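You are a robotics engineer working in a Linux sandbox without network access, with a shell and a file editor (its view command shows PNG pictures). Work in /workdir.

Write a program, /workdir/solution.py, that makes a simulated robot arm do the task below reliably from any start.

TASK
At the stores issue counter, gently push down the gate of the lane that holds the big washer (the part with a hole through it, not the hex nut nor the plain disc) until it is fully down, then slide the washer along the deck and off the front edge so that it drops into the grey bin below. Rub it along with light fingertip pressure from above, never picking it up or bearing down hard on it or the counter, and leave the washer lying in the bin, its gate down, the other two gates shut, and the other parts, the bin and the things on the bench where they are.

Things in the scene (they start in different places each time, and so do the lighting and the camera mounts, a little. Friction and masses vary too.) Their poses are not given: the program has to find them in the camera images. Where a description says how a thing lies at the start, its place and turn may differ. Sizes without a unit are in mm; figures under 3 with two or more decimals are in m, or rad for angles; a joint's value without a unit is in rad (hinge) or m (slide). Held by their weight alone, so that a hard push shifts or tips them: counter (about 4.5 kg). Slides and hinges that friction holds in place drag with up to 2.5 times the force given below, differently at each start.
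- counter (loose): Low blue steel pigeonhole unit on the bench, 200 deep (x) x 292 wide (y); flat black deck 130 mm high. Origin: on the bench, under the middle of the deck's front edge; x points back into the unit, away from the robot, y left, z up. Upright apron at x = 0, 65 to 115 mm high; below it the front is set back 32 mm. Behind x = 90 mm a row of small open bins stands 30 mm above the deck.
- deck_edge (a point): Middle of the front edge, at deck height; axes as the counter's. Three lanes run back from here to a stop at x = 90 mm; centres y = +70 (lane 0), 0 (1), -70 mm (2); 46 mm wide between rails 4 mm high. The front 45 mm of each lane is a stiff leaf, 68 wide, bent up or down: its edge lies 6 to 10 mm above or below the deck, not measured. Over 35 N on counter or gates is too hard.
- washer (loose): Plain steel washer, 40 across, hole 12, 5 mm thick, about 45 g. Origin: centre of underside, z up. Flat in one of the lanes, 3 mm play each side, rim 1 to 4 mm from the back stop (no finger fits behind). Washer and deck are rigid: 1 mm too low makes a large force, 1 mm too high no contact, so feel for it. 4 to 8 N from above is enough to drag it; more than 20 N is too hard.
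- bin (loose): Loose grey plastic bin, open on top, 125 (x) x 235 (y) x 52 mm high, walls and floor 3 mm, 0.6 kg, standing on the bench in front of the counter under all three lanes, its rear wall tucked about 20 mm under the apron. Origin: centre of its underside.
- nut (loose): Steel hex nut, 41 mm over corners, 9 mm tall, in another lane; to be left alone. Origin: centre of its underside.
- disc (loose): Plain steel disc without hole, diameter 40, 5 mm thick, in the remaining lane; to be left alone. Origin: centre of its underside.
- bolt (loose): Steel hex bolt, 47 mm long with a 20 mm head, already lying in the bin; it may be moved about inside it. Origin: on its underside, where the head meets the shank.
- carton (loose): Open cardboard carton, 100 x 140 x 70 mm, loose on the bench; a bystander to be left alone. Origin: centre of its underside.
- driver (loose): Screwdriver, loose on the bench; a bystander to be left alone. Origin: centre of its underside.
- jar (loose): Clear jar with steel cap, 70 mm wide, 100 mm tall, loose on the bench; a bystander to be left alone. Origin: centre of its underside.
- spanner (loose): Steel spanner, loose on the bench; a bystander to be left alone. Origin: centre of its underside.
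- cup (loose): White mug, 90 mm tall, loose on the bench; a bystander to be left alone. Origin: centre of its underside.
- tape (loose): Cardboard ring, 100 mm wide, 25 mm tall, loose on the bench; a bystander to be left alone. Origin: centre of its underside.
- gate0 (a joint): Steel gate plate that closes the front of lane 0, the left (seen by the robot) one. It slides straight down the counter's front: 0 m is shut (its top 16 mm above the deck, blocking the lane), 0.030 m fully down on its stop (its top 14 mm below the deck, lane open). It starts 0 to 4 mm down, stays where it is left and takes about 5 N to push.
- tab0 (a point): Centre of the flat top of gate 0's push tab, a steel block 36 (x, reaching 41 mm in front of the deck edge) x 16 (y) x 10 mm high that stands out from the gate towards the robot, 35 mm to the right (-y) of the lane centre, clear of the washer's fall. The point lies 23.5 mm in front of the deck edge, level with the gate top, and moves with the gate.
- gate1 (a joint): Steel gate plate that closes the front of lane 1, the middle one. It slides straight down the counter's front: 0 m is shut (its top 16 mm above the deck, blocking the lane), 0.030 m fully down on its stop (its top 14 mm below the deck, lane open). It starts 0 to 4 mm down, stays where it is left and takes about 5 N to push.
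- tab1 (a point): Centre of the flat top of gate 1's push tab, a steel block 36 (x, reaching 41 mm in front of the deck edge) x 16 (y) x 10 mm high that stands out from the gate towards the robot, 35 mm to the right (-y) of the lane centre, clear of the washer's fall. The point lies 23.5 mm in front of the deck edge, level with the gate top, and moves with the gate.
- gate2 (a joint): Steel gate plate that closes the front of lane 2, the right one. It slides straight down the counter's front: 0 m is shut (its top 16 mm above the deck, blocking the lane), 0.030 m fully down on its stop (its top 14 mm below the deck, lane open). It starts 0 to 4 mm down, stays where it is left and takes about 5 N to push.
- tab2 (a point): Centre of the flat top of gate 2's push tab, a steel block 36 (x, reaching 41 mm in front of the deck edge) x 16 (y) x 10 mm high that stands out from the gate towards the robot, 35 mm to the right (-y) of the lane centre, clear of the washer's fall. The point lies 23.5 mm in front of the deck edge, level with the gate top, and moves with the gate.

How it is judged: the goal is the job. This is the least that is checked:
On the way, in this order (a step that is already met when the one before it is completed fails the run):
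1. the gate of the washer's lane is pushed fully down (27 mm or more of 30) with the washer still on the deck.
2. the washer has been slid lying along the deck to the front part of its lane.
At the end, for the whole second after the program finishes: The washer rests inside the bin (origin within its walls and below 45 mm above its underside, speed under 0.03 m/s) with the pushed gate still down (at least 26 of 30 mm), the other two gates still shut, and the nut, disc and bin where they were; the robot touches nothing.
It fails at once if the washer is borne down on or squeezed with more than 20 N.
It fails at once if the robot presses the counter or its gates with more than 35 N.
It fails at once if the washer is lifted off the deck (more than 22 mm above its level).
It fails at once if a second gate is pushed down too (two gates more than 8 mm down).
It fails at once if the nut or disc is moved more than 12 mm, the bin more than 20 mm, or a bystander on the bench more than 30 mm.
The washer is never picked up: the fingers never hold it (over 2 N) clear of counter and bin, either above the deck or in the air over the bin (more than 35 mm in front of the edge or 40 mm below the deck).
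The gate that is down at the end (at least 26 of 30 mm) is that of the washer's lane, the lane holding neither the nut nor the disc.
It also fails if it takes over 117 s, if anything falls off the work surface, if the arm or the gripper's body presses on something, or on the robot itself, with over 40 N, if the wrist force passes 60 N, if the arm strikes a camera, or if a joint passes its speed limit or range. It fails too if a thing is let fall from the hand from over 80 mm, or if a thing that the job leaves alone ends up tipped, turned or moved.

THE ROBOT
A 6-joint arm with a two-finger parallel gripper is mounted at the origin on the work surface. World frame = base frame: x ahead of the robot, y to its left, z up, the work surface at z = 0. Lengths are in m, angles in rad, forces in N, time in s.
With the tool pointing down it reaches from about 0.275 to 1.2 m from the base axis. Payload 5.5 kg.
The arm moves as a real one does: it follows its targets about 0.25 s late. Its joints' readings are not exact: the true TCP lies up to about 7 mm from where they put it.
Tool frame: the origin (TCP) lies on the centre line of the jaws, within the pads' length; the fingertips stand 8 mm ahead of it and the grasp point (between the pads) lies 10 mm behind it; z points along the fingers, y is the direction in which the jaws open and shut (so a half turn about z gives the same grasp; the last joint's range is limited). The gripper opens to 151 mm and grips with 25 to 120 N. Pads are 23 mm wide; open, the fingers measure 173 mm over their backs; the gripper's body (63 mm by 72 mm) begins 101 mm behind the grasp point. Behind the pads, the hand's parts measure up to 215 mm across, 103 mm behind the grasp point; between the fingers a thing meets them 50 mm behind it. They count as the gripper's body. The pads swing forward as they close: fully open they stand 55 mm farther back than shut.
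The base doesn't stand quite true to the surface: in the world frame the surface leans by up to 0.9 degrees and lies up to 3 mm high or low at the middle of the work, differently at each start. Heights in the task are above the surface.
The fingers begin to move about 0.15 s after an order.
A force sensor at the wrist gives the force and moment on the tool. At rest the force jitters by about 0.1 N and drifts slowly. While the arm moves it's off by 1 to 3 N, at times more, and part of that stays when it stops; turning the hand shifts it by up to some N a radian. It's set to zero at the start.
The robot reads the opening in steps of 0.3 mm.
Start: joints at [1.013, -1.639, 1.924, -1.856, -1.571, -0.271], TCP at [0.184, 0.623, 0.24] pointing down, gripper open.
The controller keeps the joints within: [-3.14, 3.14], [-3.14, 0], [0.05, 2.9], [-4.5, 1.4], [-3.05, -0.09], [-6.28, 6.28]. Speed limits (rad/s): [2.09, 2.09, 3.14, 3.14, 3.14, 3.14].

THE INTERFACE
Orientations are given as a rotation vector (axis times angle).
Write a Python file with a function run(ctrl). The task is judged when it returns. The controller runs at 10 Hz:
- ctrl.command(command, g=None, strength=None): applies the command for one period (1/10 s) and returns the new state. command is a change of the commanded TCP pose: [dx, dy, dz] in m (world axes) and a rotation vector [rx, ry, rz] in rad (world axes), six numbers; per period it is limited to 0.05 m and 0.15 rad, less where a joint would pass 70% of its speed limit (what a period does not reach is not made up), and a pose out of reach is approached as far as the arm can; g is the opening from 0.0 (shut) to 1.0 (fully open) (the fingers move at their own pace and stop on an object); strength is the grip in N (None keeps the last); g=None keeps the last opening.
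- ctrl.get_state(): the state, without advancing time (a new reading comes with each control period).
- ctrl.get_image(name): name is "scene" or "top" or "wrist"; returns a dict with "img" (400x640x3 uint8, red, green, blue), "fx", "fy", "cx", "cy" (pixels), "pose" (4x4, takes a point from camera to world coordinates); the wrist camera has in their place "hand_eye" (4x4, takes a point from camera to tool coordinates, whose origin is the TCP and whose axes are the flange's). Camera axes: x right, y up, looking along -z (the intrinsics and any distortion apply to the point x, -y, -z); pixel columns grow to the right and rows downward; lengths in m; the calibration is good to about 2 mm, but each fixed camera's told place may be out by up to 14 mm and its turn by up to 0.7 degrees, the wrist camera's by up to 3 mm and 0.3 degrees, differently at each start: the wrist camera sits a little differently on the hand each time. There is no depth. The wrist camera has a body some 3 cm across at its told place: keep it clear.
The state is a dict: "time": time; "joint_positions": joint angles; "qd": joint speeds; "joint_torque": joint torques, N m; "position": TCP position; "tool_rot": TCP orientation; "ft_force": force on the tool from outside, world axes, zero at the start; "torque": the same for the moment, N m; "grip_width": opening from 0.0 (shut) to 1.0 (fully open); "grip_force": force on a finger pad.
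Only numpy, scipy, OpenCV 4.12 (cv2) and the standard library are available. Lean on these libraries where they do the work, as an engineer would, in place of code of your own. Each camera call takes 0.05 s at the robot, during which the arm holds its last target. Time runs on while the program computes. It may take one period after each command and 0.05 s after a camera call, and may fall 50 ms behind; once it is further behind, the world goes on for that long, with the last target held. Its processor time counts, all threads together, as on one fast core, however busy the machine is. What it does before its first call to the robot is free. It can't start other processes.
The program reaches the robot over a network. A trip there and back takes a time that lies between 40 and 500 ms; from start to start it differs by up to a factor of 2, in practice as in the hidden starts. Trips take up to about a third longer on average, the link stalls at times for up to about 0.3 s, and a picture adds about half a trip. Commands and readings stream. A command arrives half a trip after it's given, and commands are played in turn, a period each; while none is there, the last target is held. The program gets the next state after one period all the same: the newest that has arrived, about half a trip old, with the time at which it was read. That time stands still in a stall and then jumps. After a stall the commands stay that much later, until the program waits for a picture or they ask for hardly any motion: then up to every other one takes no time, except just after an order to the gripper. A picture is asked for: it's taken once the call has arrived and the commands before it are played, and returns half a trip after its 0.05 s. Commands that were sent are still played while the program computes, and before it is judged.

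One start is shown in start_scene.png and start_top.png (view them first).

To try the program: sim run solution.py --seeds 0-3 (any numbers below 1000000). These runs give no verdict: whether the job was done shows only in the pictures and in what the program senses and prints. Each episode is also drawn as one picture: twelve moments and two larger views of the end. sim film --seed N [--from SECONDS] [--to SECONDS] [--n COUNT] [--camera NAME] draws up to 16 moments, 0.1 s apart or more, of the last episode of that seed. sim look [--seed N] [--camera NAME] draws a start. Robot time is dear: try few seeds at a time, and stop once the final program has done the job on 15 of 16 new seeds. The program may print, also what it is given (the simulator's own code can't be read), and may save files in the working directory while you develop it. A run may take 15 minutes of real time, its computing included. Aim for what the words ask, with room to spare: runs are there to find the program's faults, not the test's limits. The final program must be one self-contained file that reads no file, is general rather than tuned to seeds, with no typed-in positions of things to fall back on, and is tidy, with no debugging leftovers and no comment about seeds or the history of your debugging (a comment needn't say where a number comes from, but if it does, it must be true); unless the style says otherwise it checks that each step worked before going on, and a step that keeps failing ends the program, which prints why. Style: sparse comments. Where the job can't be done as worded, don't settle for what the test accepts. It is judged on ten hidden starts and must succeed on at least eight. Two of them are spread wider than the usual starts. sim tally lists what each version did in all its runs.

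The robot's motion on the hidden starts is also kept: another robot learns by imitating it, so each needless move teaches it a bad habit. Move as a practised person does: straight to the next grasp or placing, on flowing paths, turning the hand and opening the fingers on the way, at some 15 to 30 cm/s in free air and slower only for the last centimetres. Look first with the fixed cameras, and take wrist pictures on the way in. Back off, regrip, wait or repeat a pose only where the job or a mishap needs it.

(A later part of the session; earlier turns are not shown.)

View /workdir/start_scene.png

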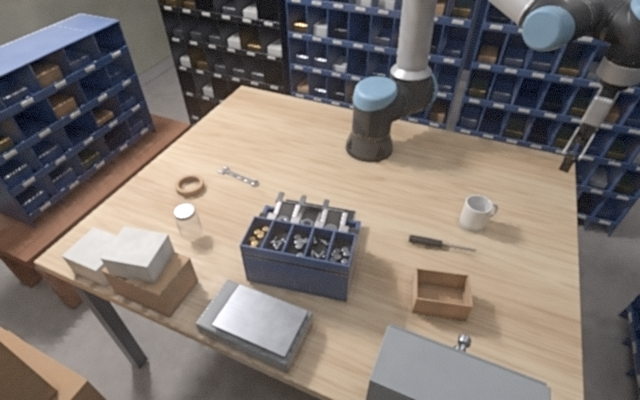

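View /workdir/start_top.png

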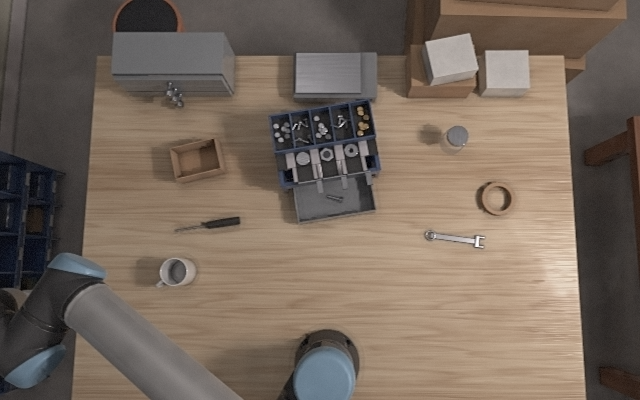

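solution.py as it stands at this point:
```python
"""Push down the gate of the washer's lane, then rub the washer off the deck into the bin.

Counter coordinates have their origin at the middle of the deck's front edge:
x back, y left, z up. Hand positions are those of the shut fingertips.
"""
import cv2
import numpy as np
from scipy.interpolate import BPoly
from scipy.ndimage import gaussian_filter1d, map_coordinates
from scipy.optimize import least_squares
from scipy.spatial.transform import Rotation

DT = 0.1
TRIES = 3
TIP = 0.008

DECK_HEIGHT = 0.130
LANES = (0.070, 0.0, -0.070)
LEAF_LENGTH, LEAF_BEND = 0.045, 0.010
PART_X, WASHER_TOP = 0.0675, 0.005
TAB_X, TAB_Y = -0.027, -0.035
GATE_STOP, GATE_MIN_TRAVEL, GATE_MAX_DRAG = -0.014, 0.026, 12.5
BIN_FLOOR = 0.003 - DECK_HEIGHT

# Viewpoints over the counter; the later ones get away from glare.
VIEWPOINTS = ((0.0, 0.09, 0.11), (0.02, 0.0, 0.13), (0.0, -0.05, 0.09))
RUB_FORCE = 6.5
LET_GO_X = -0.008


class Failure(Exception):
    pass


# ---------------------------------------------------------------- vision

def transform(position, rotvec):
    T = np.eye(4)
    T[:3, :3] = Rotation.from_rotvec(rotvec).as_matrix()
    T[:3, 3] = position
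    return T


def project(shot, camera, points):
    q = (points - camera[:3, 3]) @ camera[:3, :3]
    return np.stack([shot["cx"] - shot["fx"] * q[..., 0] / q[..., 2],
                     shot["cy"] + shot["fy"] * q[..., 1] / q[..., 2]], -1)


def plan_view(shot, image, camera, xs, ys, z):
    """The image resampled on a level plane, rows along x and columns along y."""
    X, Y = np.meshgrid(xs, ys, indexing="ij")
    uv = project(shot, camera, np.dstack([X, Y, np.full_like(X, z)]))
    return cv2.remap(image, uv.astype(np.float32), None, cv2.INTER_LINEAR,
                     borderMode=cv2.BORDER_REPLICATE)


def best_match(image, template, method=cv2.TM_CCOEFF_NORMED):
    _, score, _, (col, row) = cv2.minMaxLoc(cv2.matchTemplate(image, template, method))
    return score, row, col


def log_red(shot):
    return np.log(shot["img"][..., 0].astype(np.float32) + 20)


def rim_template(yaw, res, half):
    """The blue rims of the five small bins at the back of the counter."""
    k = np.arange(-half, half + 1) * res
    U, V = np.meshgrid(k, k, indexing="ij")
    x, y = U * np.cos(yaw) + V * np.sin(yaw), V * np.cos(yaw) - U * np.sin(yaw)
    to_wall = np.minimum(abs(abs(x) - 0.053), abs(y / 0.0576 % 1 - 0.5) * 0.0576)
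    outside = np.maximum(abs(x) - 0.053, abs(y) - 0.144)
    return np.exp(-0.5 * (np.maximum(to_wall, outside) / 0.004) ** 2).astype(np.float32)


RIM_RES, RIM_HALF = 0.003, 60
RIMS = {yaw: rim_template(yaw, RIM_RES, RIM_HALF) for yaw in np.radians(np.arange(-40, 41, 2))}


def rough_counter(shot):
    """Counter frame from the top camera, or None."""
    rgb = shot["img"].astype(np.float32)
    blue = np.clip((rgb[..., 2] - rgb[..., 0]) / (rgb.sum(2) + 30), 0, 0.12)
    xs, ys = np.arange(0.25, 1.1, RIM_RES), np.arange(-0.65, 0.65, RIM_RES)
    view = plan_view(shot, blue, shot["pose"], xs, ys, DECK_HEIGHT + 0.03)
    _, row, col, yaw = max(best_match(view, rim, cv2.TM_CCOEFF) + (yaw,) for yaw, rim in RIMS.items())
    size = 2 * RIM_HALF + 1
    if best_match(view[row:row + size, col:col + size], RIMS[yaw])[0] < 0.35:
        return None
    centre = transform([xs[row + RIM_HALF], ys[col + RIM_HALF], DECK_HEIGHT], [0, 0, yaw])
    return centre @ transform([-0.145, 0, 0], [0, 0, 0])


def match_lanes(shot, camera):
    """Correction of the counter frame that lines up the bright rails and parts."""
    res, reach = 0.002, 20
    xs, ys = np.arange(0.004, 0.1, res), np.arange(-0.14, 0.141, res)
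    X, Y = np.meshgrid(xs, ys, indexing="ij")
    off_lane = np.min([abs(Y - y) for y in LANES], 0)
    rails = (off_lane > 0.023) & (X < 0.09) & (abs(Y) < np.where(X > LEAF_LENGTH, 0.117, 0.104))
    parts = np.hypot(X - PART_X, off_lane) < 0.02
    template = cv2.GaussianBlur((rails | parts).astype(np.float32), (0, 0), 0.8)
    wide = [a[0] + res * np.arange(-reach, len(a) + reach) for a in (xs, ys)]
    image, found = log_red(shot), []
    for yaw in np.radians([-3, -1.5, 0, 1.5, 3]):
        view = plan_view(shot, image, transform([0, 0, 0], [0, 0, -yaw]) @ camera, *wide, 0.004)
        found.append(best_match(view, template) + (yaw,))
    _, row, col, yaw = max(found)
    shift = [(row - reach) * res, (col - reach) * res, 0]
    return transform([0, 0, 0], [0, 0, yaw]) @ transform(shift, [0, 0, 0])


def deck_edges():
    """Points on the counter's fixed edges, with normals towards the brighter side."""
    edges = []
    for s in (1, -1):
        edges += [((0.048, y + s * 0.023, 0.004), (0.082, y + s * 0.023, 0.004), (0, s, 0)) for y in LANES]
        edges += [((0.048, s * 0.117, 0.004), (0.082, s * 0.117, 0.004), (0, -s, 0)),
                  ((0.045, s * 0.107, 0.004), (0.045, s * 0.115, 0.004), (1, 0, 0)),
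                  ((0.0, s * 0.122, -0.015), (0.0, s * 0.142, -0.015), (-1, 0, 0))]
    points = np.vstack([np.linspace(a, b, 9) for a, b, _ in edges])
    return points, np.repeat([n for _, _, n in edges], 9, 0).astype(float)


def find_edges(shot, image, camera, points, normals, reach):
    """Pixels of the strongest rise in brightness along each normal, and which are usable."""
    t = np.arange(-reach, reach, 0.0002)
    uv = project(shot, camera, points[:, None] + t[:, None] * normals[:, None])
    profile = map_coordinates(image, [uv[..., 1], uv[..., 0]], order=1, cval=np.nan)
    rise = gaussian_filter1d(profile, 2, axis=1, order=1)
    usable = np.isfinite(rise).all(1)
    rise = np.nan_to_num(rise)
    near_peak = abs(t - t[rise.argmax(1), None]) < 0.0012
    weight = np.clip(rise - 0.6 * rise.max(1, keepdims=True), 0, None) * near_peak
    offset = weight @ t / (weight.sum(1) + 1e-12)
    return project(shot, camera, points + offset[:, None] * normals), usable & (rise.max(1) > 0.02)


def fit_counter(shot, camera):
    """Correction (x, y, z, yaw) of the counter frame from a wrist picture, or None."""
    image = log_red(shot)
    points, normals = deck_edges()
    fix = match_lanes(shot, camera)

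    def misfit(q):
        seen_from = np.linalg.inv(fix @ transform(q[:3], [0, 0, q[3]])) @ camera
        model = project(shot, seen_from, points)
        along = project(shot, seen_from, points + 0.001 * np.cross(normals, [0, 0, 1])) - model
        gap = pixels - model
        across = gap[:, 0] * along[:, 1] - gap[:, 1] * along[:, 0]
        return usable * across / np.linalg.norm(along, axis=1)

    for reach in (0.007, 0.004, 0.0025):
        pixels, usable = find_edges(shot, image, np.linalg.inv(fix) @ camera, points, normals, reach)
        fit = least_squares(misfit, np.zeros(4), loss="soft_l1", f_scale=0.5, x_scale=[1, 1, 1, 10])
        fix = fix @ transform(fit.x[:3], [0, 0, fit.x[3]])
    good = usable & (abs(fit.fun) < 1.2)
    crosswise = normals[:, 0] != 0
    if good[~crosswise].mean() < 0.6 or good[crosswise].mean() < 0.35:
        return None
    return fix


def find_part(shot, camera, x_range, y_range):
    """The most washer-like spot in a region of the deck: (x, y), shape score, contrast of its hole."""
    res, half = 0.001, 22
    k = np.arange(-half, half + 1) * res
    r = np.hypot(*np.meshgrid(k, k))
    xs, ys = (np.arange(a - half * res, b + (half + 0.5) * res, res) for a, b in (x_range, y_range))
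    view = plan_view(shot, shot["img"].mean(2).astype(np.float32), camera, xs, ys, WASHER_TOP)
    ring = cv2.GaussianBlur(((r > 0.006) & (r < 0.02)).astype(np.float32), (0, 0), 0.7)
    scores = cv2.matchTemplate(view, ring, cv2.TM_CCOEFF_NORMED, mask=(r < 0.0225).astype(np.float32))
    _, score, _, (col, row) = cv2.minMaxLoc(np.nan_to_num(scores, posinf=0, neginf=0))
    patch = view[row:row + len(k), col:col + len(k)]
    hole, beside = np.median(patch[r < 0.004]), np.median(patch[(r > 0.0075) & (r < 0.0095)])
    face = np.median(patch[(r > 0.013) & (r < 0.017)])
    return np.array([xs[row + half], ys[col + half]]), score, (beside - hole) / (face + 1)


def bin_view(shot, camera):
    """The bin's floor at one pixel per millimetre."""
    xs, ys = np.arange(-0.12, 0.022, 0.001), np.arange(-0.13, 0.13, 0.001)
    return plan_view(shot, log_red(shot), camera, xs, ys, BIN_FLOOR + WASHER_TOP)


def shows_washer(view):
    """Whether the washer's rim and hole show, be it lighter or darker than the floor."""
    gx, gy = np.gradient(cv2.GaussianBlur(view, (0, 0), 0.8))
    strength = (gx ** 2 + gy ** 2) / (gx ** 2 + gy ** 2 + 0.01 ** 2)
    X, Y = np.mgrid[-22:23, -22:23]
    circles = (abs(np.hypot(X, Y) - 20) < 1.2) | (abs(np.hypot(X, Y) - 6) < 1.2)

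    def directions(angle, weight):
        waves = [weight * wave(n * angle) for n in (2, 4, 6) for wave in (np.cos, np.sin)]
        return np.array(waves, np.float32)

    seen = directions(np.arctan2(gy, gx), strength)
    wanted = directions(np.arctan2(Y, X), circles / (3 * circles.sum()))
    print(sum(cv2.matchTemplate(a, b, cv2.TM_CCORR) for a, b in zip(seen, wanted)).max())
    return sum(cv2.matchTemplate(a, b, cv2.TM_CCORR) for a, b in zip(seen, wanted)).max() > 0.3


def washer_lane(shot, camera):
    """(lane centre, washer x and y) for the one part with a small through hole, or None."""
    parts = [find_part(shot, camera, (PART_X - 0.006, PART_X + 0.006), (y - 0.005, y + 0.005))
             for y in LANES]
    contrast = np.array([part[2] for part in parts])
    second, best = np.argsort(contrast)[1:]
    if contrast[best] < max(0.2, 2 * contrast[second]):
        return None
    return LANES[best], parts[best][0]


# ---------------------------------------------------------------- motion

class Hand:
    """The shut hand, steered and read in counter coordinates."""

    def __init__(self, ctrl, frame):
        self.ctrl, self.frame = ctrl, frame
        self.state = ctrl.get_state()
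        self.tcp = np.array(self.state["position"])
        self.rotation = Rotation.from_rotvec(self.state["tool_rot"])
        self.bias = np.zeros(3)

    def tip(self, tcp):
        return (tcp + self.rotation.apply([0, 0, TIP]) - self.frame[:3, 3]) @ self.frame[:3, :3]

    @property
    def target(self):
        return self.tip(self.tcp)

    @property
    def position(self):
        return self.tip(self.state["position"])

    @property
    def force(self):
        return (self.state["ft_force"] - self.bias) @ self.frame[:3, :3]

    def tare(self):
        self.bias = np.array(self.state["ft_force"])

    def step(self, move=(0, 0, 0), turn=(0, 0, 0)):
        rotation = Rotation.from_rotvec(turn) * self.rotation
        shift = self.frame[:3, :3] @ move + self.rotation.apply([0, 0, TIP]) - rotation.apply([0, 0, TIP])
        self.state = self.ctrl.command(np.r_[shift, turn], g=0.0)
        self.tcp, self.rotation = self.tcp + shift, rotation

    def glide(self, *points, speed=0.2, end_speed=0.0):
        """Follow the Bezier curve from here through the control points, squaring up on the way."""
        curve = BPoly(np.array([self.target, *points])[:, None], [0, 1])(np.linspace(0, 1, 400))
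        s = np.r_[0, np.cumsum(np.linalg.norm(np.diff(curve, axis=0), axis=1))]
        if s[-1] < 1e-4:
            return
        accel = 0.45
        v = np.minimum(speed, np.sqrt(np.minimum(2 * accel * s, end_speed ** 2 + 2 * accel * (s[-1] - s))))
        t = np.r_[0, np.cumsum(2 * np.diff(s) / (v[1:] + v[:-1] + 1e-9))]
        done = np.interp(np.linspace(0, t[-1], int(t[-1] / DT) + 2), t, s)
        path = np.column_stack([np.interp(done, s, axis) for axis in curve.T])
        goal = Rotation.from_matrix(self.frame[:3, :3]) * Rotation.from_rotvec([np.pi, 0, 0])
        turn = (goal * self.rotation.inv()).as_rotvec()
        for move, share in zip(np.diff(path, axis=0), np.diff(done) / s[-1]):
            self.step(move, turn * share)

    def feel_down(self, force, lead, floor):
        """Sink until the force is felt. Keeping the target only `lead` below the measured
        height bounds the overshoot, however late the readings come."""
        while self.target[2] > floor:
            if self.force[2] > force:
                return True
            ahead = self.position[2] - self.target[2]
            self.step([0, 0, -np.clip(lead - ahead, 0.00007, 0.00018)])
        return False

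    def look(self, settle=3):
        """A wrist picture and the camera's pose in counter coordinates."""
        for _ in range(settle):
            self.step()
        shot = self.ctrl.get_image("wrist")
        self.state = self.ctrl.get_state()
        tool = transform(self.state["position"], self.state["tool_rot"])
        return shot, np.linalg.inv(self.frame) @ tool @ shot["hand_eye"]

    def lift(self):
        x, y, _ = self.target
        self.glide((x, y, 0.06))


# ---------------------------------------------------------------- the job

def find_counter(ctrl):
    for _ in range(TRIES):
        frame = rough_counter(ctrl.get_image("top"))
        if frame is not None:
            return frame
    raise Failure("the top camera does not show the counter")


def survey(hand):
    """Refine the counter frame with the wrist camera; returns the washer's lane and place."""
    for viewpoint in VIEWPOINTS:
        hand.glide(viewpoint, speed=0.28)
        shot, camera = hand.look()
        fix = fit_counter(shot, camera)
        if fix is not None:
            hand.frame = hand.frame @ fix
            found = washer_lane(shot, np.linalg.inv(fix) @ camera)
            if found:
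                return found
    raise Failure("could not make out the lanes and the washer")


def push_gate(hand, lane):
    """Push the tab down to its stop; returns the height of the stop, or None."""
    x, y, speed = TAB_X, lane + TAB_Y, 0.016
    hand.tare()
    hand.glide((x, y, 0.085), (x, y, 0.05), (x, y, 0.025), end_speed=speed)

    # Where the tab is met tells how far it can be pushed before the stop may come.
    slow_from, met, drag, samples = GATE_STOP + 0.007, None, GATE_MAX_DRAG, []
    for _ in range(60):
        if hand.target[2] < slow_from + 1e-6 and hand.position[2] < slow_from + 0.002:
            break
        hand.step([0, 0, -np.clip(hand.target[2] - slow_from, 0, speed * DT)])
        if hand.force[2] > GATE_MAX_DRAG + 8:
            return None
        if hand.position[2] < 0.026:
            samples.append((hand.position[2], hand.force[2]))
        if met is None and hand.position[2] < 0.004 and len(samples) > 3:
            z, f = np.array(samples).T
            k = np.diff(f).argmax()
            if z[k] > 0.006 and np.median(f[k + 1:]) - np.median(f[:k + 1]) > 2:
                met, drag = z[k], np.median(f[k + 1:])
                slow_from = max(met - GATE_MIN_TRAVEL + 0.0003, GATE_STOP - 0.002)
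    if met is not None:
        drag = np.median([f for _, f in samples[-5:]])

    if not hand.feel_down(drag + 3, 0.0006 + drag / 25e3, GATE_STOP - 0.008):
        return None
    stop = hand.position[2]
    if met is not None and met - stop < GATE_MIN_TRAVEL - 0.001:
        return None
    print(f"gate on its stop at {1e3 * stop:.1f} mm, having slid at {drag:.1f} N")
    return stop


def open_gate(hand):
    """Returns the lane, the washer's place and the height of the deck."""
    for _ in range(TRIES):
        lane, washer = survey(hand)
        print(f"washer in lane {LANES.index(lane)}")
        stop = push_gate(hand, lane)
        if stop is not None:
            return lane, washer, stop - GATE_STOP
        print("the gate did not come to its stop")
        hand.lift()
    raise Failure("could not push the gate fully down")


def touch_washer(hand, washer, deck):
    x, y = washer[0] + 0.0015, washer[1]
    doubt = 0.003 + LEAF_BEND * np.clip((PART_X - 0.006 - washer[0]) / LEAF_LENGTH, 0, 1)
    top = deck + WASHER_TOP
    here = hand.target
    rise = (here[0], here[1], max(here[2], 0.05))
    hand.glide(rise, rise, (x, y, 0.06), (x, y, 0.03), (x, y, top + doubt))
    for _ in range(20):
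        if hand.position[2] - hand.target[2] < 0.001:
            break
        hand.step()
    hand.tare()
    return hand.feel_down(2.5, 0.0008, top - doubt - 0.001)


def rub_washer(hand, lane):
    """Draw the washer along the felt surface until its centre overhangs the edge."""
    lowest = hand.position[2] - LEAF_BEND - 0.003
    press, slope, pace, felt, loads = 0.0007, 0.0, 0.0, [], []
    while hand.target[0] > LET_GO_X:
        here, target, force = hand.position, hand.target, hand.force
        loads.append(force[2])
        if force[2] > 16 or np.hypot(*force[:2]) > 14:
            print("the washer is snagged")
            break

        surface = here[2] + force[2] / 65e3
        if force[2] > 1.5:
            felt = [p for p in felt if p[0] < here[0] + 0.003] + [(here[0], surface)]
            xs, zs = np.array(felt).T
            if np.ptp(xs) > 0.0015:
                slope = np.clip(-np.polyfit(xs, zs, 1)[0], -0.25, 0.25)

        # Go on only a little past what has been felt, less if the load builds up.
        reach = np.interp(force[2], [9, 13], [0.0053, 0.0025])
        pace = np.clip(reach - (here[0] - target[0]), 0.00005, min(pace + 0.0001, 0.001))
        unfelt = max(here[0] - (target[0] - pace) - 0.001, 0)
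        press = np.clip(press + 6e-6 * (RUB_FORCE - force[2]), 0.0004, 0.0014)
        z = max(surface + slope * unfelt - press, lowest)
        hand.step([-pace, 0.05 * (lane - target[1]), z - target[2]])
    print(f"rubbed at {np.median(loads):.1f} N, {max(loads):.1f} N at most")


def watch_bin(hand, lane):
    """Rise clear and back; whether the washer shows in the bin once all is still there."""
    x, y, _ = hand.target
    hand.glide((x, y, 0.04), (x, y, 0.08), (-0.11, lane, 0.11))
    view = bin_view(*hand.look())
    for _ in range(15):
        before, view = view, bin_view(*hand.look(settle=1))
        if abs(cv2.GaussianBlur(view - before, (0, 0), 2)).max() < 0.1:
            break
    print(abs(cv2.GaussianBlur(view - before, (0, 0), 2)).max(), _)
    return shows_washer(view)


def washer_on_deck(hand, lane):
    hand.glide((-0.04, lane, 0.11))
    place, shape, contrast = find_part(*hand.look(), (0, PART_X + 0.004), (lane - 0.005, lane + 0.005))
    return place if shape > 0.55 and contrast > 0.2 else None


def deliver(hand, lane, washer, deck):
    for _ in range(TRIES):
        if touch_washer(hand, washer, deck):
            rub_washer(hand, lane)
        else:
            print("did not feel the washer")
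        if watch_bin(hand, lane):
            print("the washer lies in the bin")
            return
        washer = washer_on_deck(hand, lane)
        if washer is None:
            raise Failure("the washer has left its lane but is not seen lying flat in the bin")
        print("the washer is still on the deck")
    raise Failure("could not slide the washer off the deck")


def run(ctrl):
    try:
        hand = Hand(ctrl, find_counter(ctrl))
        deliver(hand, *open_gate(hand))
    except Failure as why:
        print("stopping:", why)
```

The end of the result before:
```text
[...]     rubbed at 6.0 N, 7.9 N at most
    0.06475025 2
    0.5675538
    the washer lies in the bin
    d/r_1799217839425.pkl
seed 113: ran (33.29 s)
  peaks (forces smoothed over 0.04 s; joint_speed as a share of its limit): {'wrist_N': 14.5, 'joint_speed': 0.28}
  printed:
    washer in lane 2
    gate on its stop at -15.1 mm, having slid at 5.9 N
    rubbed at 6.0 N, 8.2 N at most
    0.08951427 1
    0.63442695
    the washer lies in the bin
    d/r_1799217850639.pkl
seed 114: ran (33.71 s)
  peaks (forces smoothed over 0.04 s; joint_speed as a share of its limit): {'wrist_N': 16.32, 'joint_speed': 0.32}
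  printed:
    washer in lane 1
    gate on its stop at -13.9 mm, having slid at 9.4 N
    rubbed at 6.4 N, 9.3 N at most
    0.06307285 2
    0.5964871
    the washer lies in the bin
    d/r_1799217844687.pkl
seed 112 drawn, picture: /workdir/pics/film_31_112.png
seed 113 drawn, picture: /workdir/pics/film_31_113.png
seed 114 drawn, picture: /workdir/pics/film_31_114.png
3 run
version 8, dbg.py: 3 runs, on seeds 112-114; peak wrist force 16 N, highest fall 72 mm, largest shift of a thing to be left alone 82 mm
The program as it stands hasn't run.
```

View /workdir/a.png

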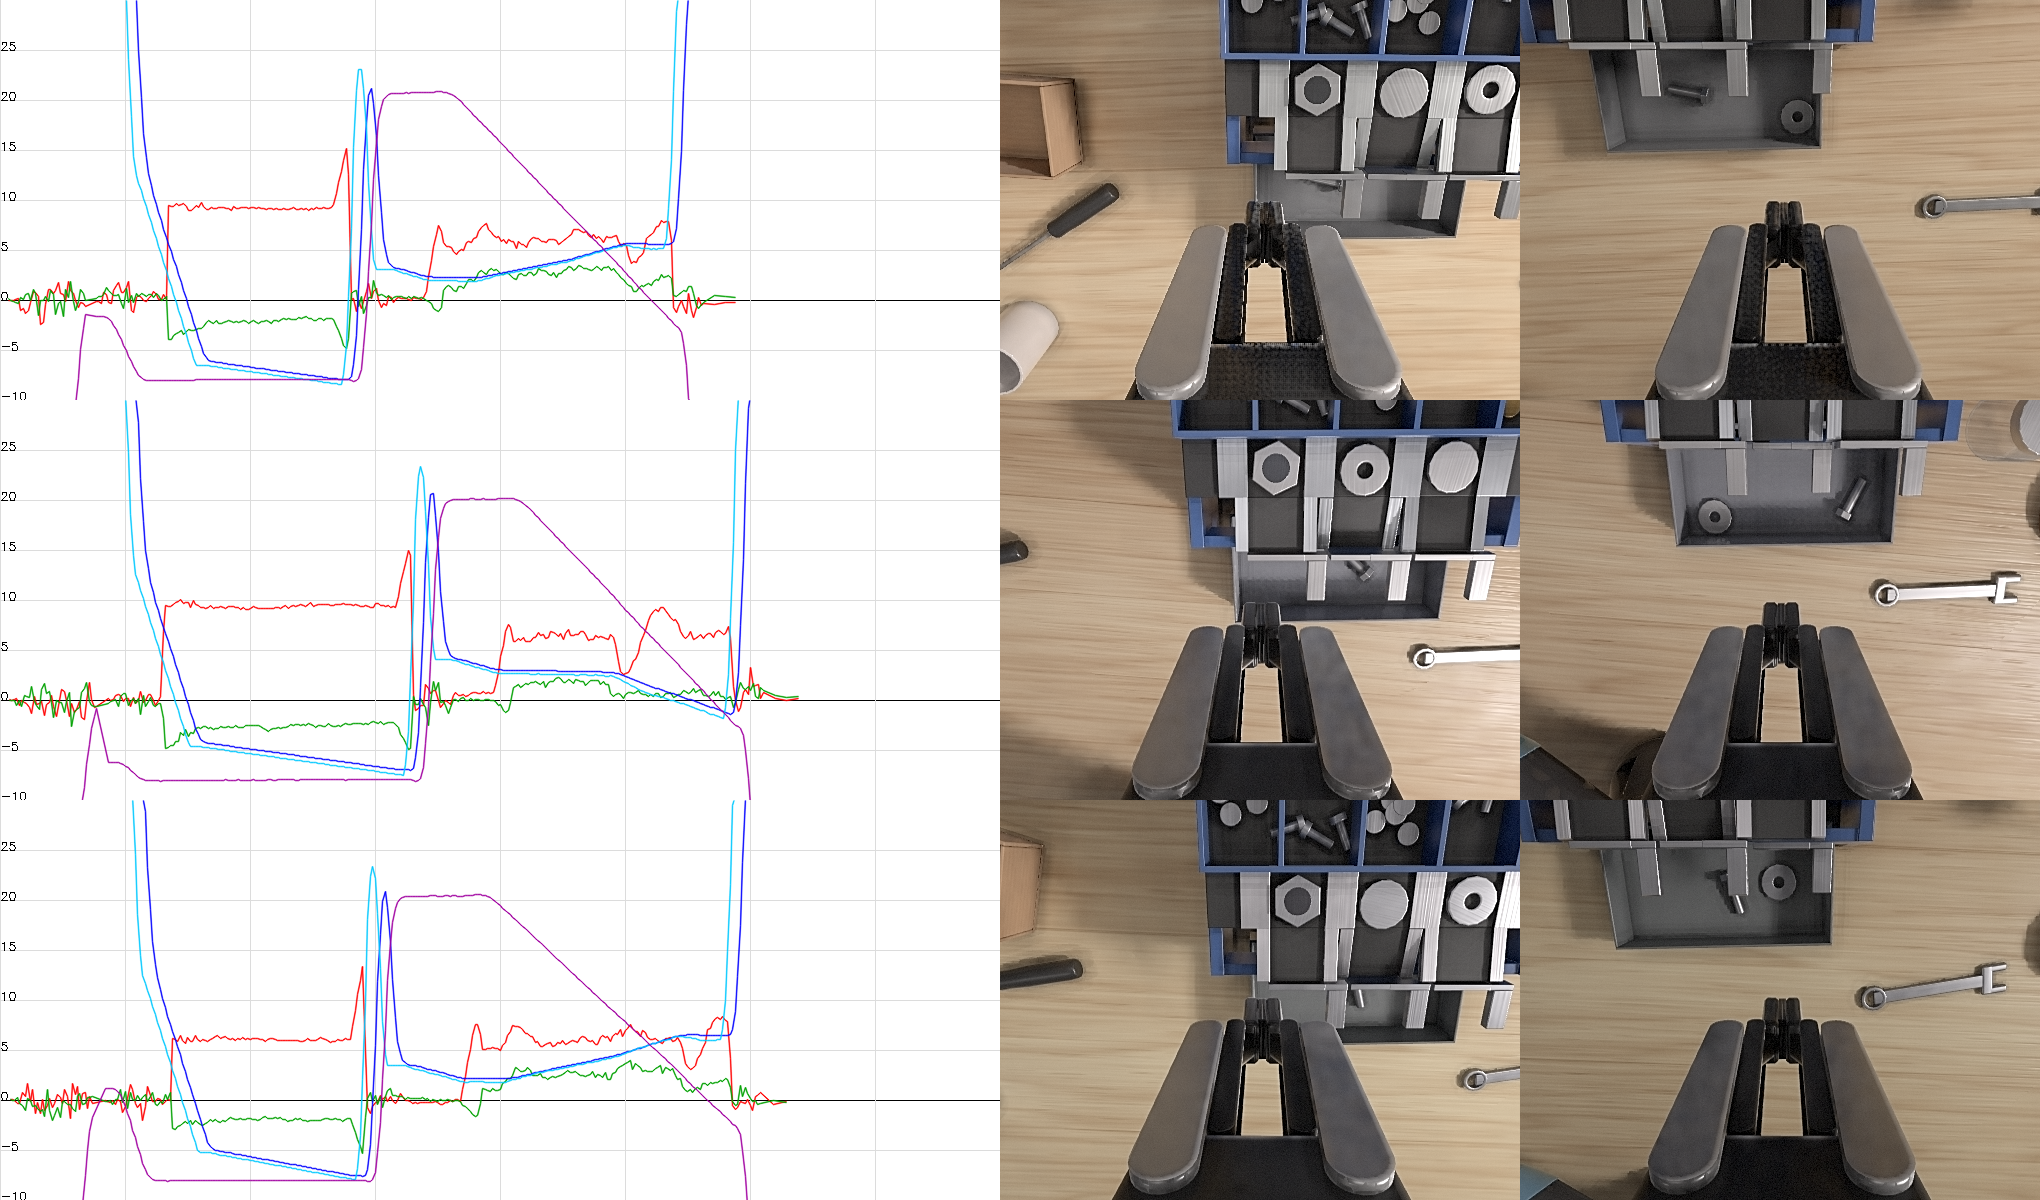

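```bash
cd /workdir; python3 - <<'E'
s=open('solution.py').read()
def R(a,b):
    global s
    assert a in s,a
    s=s.replace(a,b)
R("while hand.target[0] > LET_GO_X:","while hand.target[0] > -0.024:")
R("LET_GO_X = -0.008\n","")
R('''            print("the washer is snagged")
            break
''','''            print("the washer is snagged")
            break
        if here[0] < -0.004 and max(loads[-2:]) < 1.5:
            break
''')
R('"""Draw the washer along the felt surface until its centre overhangs the edge."""','"""Draw the washer along the felt surface until it slips away over the edge."""')
a=s.index("def bin_view");b=s.index("    gx, gy = np.gradient")
s=s[:a]+'''def washer_in_bin(shot, camera):
    """Where the washer's rim and hole show on the bin floor, be it lighter or darker, or None."""
    xs, ys = np.arange(-0.125, 0.022, 0.001), np.arange(-0.135, 0.135, 0.001)
    view = plan_view(shot, log_red(shot), camera, xs, ys, BIN_FLOOR + WASHER_TOP)
'''+s[b:]
a=s.index("    print(sum(cv2.match");b=s.index("def washer_lane")
s=s[:a]+'''    scores = sum(cv2.matchTemplate(a, b, cv2.TM_CCORR) for a, b in zip(seen, wanted))
    _, score, _, (col, row) = cv2.minMaxLoc(scores)
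    return np.array([xs[row + 22], ys[col + 22]]) if score > 0.3 else None


'''+s[b:]
a=s.index("def watch_bin");b=s.index("def washer_on_deck")
s=s[:a]+'''def watch_bin(hand, lane):
    """Rise clear and back; whether the washer is seen to lie still in the bin."""
    x, y, _ = hand.target
    hand.glide((x, y, 0.07), (-0.11, lane, 0.11))
    place = washer_in_bin(*hand.look())
    for _ in range(6):
        before, place = place, washer_in_bin(*hand.look(settle=0))
        if before is not None and place is not None and np.linalg.norm(place - before) < 0.003:
            return True
    return False


'''+s[b:]
R('''(y - 0.005, y + 0.005))
             for y in LANES]''','''(y - 0.005, y + 0.005)) for y in LANES]''')
R("height bounds the overshoot, however late the readings come.","height keeps the overshoot small when the readings come late.")
open('solution.py','w').write(s)
E
python3 - <<'E'
import pickle,glob,numpy as np,sys
sys.path.insert(0,'/workdir');import solution as S
for f in sorted(glob.glob('/workdir/d/r_*'))[-3:]:
    D=pickle.load(open(f,'rb'));print([S.washer_in_bin(*i) for i in D['I']])
E
grep -n "print(" solution.py; sim run solution.py --seeds 200-207 | grep -v drawn
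```

```text
[None, array([-0.077, -0.089]), array([-0.075, -0.088]), array([-0.076, -0.088]), array([-0.076, -0.088])]
[None, array([-0.077,  0.077]), array([-0.075,  0.077]), array([-0.076,  0.077]), array([-0.076,  0.077])]
[None, array([-0.039, -0.067]), array([-0.038, -0.067]), array([-0.038, -0.067])]
340:    print(f"gate on its stop at {1e3 * stop:.1f} mm, having slid at {drag:.1f} N")
348:        print(f"washer in lane {LANES.index(lane)}")
352:        print("the gate did not come to its stop")
380:            print("the washer is snagged")
399:    print(f"rubbed at {np.median(loads):.1f} N, {max(loads):.1f} N at most")
425:            print("did not feel the washer")
427:            print("the washer lies in the bin")
432:        print("the washer is still on the deck")
441:        print("stopping:", why)
seed 200: ran (27.0 s)
  peaks (forces smoothed over 0.04 s; joint_speed as a share of its limit): {'wrist_N': 13.19, 'joint_speed': 0.29}
  printed:
    washer in lane 1
    gate on its stop at -13.7 mm, having slid at 7.2 N
    rubbed at 6.4 N, 8.7 N at most
    the washer lies in the bin
seed 201: ran (28.47 s)
  peaks (forces smoothed over 0.04 s; joint_speed as a share of its limit): {'wrist_N': 17.66, 'joint_speed': 0.28}
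  printed:
    washer in lane 0
    gate on its stop at -13.3 mm, having slid at 10.2 N
    rubbed at 6.0 N, 8.1 N at most
    the washer lies in the bin
seed 202: ran (32.08 s)
  peaks (forces smoothed over 0.04 s; joint_speed as a share of its limit): {'wrist_N': 17.18, 'joint_speed': 0.28}
  printed:
    washer in lane 1
    gate on its stop at -13.3 mm, having slid at 7.9 N
    rubbed at 6.3 N, 8.9 N at most
    the washer lies in the bin
seed 203: ran (28.97 s)
  peaks (forces smoothed over 0.04 s; joint_speed as a share of its limit): {'wrist_N': 17.41, 'joint_speed': 0.25}
  printed:
    washer in lane 2
    gate on its stop at -11.8 mm, having slid at 9.4 N
    rubbed at 6.0 N, 8.7 N at most
    the washer lies in the bin
seed 204: ran (28.29 s)
  peaks (forces smoothed over 0.04 s; joint_speed as a share of its limit): {'wrist_N': 17.09, 'joint_speed': 0.27}
  printed:
    washer in lane 0
    gate on its stop at -12.4 mm, having slid at 8.0 N
    rubbed at 6.0 N, 8.9 N at most
    the washer lies in the bin
seed 205: ran (32.96 s)
  peaks (forces smoothed over 0.04 s; joint_speed as a share of its limit): {'wrist_N': 18.5, 'joint_speed': 0.28}
  printed:
    washer in lane 0
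    gate on its stop at -15.6 mm, having slid at 10.2 N
    rubbed at 6.2 N, 8.7 N at most
    the washer lies in the bin
seed 206: ran (29.77 s)
  peaks (forces smoothed over 0.04 s; joint_speed as a share of its limit): {'wrist_N': 14.1, 'joint_speed': 0.27}
  printed:
    washer in lane 0
    gate on its stop at -14.2 mm, having slid at 8.1 N
    rubbed at 6.2 N, 8.6 N at most
    the washer lies in the bin
seed 207: ran (27.6 s)
  peaks (forces smoothed over 0.04 s; joint_speed as a share of its limit): {'wrist_N': 16.19, 'joint_speed': 0.29}
  printed:
    washer in lane 0
    gate on its stop at -13.2 mm, having slid at 5.4 N
    rubbed at 6.1 N, 8.8 N at most
    the washer lies in the bin
8 run
```

```bash
cd /workdir; sim tally | tail -1; sim run solution.py --seeds 208-215 | grep -v drawn; python3 - <<'E'
import cv2,glob,numpy as np
ims=[cv2.imread(glob.glob(f'pics/film_*_{s}.png')[0]) for s in range(200,216)]
ims=[np.hstack([i[675:875,110:490],cv2.resize(i[745:945,780:1020],(120*2,200))[:, :240]]) for i in ims]
for s,i in zip(range(200,216),ims): cv2.putText(i,str(s),(5,190),0,.7,(0,0,255),2)
ims+=[ims[0]*0]*2
cv2.imwrite('a.png',np.vstack([np.hstack(ims[k:k+3]) for k in range(0,18,3)]))
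E
sim tally | tail -1
```

View /workdir/a.png

```text
version 9, solution.py as it stands: 8 runs, on seeds 200-207; peak wrist force 18 N, highest fall 76 mm, largest shift of a thing to be left alone 49 mm
seed 208: ran (28.45 s)
  peaks (forces smoothed over 0.04 s; joint_speed as a share of its limit): {'wrist_N': 11.71, 'joint_speed': 0.26}
  printed:
    washer in lane 2
    gate on its stop at -15.9 mm, having slid at 3.7 N
    rubbed at 6.1 N, 9.1 N at most
    the washer lies in the bin
seed 209: ran (29.69 s)
  peaks (forces smoothed over 0.04 s; joint_speed as a share of its limit): {'wrist_N': 16.97, 'joint_speed': 0.28}
  printed:
    washer in lane 0
    gate on its stop at -15.1 mm, having slid at 6.3 N
    rubbed at 6.0 N, 8.9 N at most
    the washer lies in the bin
seed 210: ran (36.53 s)
  peaks (forces smoothed over 0.04 s; joint_speed as a share of its limit): {'wrist_N': 15.56, 'joint_speed': 0.29}
  printed:
    washer in lane 2
    gate on its stop at -13.7 mm, having slid at 6.7 N
    rubbed at 6.2 N, 7.9 N at most
    the washer lies in the bin
seed 211: ran (28.24 s)
  peaks (forces smoothed over 0.04 s; joint_speed as a share of its limit): {'wrist_N': 15.24, 'joint_speed': 0.32}
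  printed:
    washer in lane 0
    gate on its stop at -13.4 mm, having slid at 6.4 N
    rubbed at 6.0 N, 8.6 N at most
    the washer lies in the bin
seed 212: ran (29.58 s)
  peaks (forces smoothed over 0.04 s; joint_speed as a share of its limit): {'wrist_N': 9.51, 'joint_speed': 0.32}
  printed:
    washer in lane 1
    gate on its stop at -16.5 mm, having slid at 4.5 N
    rubbed at 6.2 N, 8.4 N at most
    the washer lies in the bin
seed 213: ran (27.87 s)
  peaks (forces smoothed over 0.04 s; joint_speed as a share of its limit): {'wrist_N': 16.49, 'joint_speed': 0.26}
  printed:
    washer in lane 2
    gate on its stop at -15.4 mm, having slid at 8.9 N
    rubbed at 6.1 N, 7.9 N at most
    the washer lies in the bin
seed 214: ran (32.01 s, 0.06 s of it while the program computed)
  peaks (forces smoothed over 0.04 s; joint_speed as a share of its limit): {'wrist_N': 15.47, 'joint_speed': 0.3}
  printed:
    washer in lane 0
    gate on its stop at -13.9 mm, having slid at 7.1 N
    rubbed at 6.2 N, 8.6 N at most
    the washer lies in the bin
seed 215: ran (33.56 s)
  peaks (forces smoothed over 0.04 s; joint_speed as a share of its limit): {'wrist_N': 18.26, 'joint_speed': 0.32}
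  printed:
    washer in lane 2
    gate on its stop at -11.7 mm, having slid at 9.6 N
    rubbed at 6.1 N, 8.8 N at most
    the washer lies in the bin
8 run
version 9, solution.py as it stands: 16 runs, on seeds 200-215; peak wrist force 18 N, highest fall 76 mm, largest shift of a thing to be left alone 52 mm
```

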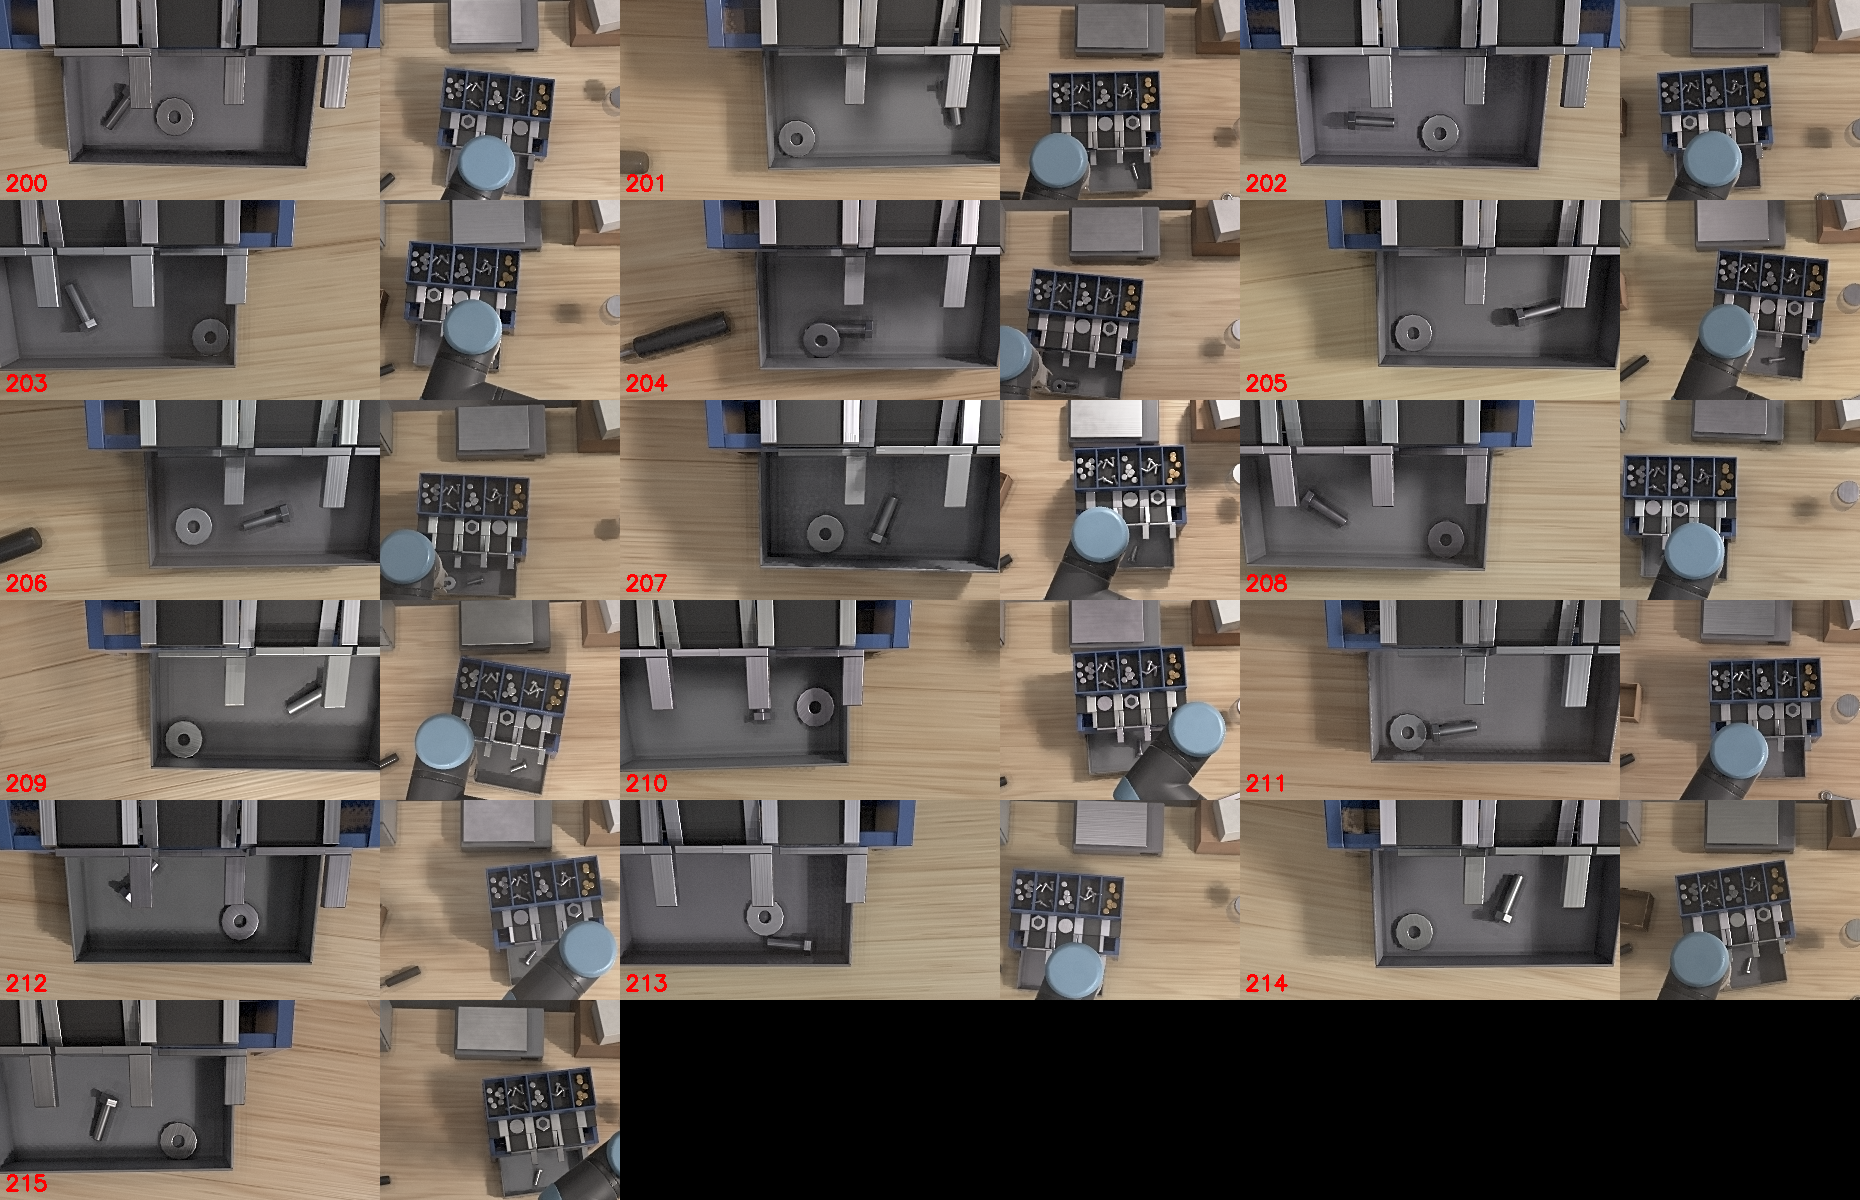

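```bash
cd /workdir; python3 - <<'E'
import cv2,glob,numpy as np
o=[]
for s in range(200,216):
    i=cv2.imread(glob.glob(f'pics/film_*_{s}.png')[0]); a=i[:225,:300]; o.append(cv2.addWeighted(a,.2,cv2.absdiff(a,i[450:675,900:1200]),2.5,0))
cv2.imwrite('b.png',np.vstack([np.hstack(o[k:k+4]) for k in range(0,16,4)]))
E
sed -n '1,35p;140,205p;400,445p' solution.py; rm -f dbg.py p?.py t?.py m.py lib.py fit*.py base.py v7.py
```

View /workdir/b.png

```text
"""Push down the gate of the washer's lane, then rub the washer off the deck into the bin.

Counter coordinates have their origin at the middle of the deck's front edge:
x back, y left, z up. Hand positions are those of the shut fingertips.
"""
import cv2
import numpy as np
from scipy.interpolate import BPoly
from scipy.ndimage import gaussian_filter1d, map_coordinates
from scipy.optimize import least_squares
from scipy.spatial.transform import Rotation

DT = 0.1
TRIES = 3
TIP = 0.008

DECK_HEIGHT = 0.130
LANES = (0.070, 0.0, -0.070)
LEAF_LENGTH, LEAF_BEND = 0.045, 0.010
PART_X, WASHER_TOP = 0.0675, 0.005
TAB_X, TAB_Y = -0.027, -0.035
GATE_STOP, GATE_MIN_TRAVEL, GATE_MAX_DRAG = -0.014, 0.026, 12.5
BIN_FLOOR = 0.003 - DECK_HEIGHT

# Viewpoints over the counter; the later ones get away from glare.
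VIEWPOINTS = ((0.0, 0.09, 0.11), (0.02, 0.0, 0.13), (0.0, -0.05, 0.09))
RUB_FORCE = 6.5


class Failure(Exception):
    pass


# ---------------------------------------------------------------- vision

    """Correction (x, y, z, yaw) of the counter frame from a wrist picture, or None."""
    image = log_red(shot)
    points, normals = deck_edges()
    fix = match_lanes(shot, camera)

    def misfit(q):
        seen_from = np.linalg.inv(fix @ transform(q[:3], [0, 0, q[3]])) @ camera
        model = project(shot, seen_from, points)
        along = project(shot, seen_from, points + 0.001 * np.cross(normals, [0, 0, 1])) - model
        gap = pixels - model
        across = gap[:, 0] * along[:, 1] - gap[:, 1] * along[:, 0]
        return usable * across / np.linalg.norm(along, axis=1)

    for reach in (0.007, 0.004, 0.0025):
        pixels, usable = find_edges(shot, image, np.linalg.inv(fix) @ camera, points, normals, reach)
        fit = least_squares(misfit, np.zeros(4), loss="soft_l1", f_scale=0.5, x_scale=[1, 1, 1, 10])
        fix = fix @ transform(fit.x[:3], [0, 0, fit.x[3]])
    good = usable & (abs(fit.fun) < 1.2)
    crosswise = normals[:, 0] != 0
    if good[~crosswise].mean() < 0.6 or good[crosswise].mean() < 0.35:
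        return None
    return fix


def find_part(shot, camera, x_range, y_range):
    """The most washer-like spot in a region of the deck: (x, y), shape score, contrast of its hole."""
    res, half = 0.001, 22
    k = np.arange(-half, half + 1) * res
    r = np.hypot(*np.meshgrid(k, k))
    xs, ys = (np.arange(a - half * res, b + (half + 0.5) * res, res) for a, b in (x_range, y_range))
    view = plan_view(shot, shot["img"].mean(2).astype(np.float32), camera, xs, ys, WASHER_TOP)
    ring = cv2.GaussianBlur(((r > 0.006) & (r < 0.02)).astype(np.float32), (0, 0), 0.7)
    scores = cv2.matchTemplate(view, ring, cv2.TM_CCOEFF_NORMED, mask=(r < 0.0225).astype(np.float32))
    _, score, _, (col, row) = cv2.minMaxLoc(np.nan_to_num(scores, posinf=0, neginf=0))
    patch = view[row:row + len(k), col:col + len(k)]
    hole, beside = np.median(patch[r < 0.004]), np.median(patch[(r > 0.0075) & (r < 0.0095)])
    face = np.median(patch[(r > 0.013) & (r < 0.017)])
    return np.array([xs[row + half], ys[col + half]]), score, (beside - hole) / (face + 1)


def washer_in_bin(shot, camera):
    """Where the washer's rim and hole show on the bin floor, be it lighter or darker, or None."""
    xs, ys = np.arange(-0.125, 0.022, 0.001), np.arange(-0.135, 0.135, 0.001)
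    view = plan_view(shot, log_red(shot), camera, xs, ys, BIN_FLOOR + WASHER_TOP)
    gx, gy = np.gradient(cv2.GaussianBlur(view, (0, 0), 0.8))
    strength = (gx ** 2 + gy ** 2) / (gx ** 2 + gy ** 2 + 0.01 ** 2)
    X, Y = np.mgrid[-22:23, -22:23]
    circles = (abs(np.hypot(X, Y) - 20) < 1.2) | (abs(np.hypot(X, Y) - 6) < 1.2)

    def directions(angle, weight):
        waves = [weight * wave(n * angle) for n in (2, 4, 6) for wave in (np.cos, np.sin)]
        return np.array(waves, np.float32)

    seen = directions(np.arctan2(gy, gx), strength)
    wanted = directions(np.arctan2(Y, X), circles / (3 * circles.sum()))
    scores = sum(cv2.matchTemplate(a, b, cv2.TM_CCORR) for a, b in zip(seen, wanted))
    _, score, _, (col, row) = cv2.minMaxLoc(scores)
    return np.array([xs[row + 22], ys[col + 22]]) if score > 0.3 else None


def washer_lane(shot, camera):
    """(lane centre, washer x and y) for the one part with a small through hole, or None."""
    parts = [find_part(shot, camera, (PART_X - 0.006, PART_X + 0.006), (y - 0.005, y + 0.005)) for y in LANES]
    contrast = np.array([part[2] for part in parts])
    second, best = np.argsort(contrast)[1:]
    if contrast[best] < max(0.2, 2 * contrast[second]):


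def watch_bin(hand, lane):
    """Rise clear and back; whether the washer is seen to lie still in the bin."""
    x, y, _ = hand.target
    hand.glide((x, y, 0.07), (-0.11, lane, 0.11))
    place = washer_in_bin(*hand.look())
    for _ in range(6):
        before, place = place, washer_in_bin(*hand.look(settle=0))
        if before is not None and place is not None and np.linalg.norm(place - before) < 0.003:
            return True
    return False


def washer_on_deck(hand, lane):
    hand.glide((-0.04, lane, 0.11))
    place, shape, contrast = find_part(*hand.look(), (0, PART_X + 0.004), (lane - 0.005, lane + 0.005))
    return place if shape > 0.55 and contrast > 0.2 else None


def deliver(hand, lane, washer, deck):
    for _ in range(TRIES):
        if touch_washer(hand, washer, deck):
            rub_washer(hand, lane)
        else:
            print("did not feel the washer")
        if watch_bin(hand, lane):
            print("the washer lies in the bin")
            return
        washer = washer_on_deck(hand, lane)
        if washer is None:
            raise Failure("the washer has left its lane but is not seen lying flat in the bin")
        print("the washer is still on the deck")
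    raise Failure("could not slide the washer off the deck")


def run(ctrl):
    try:
        hand = Hand(ctrl, find_counter(ctrl))
        deliver(hand, *open_gate(hand))
    except Failure as why:
        print("stopping:", why)
```

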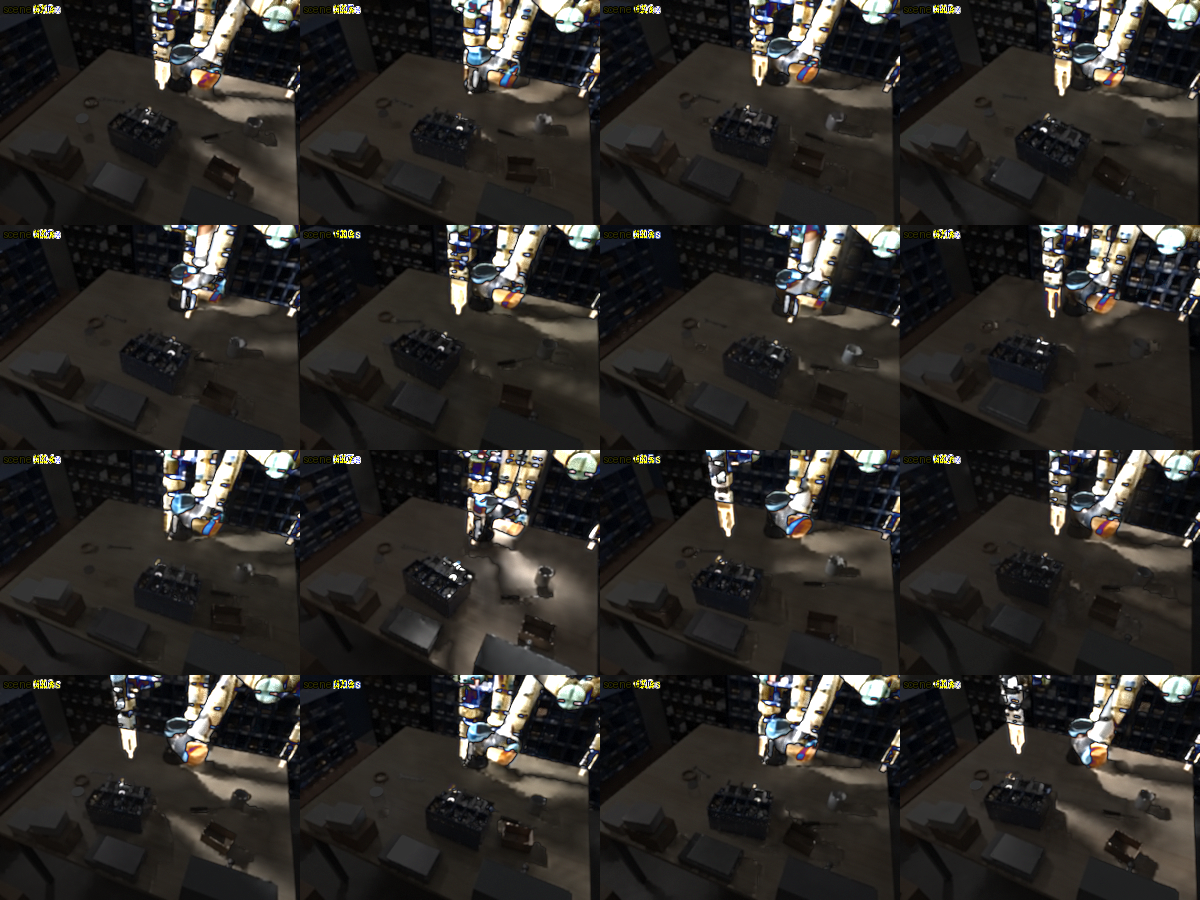

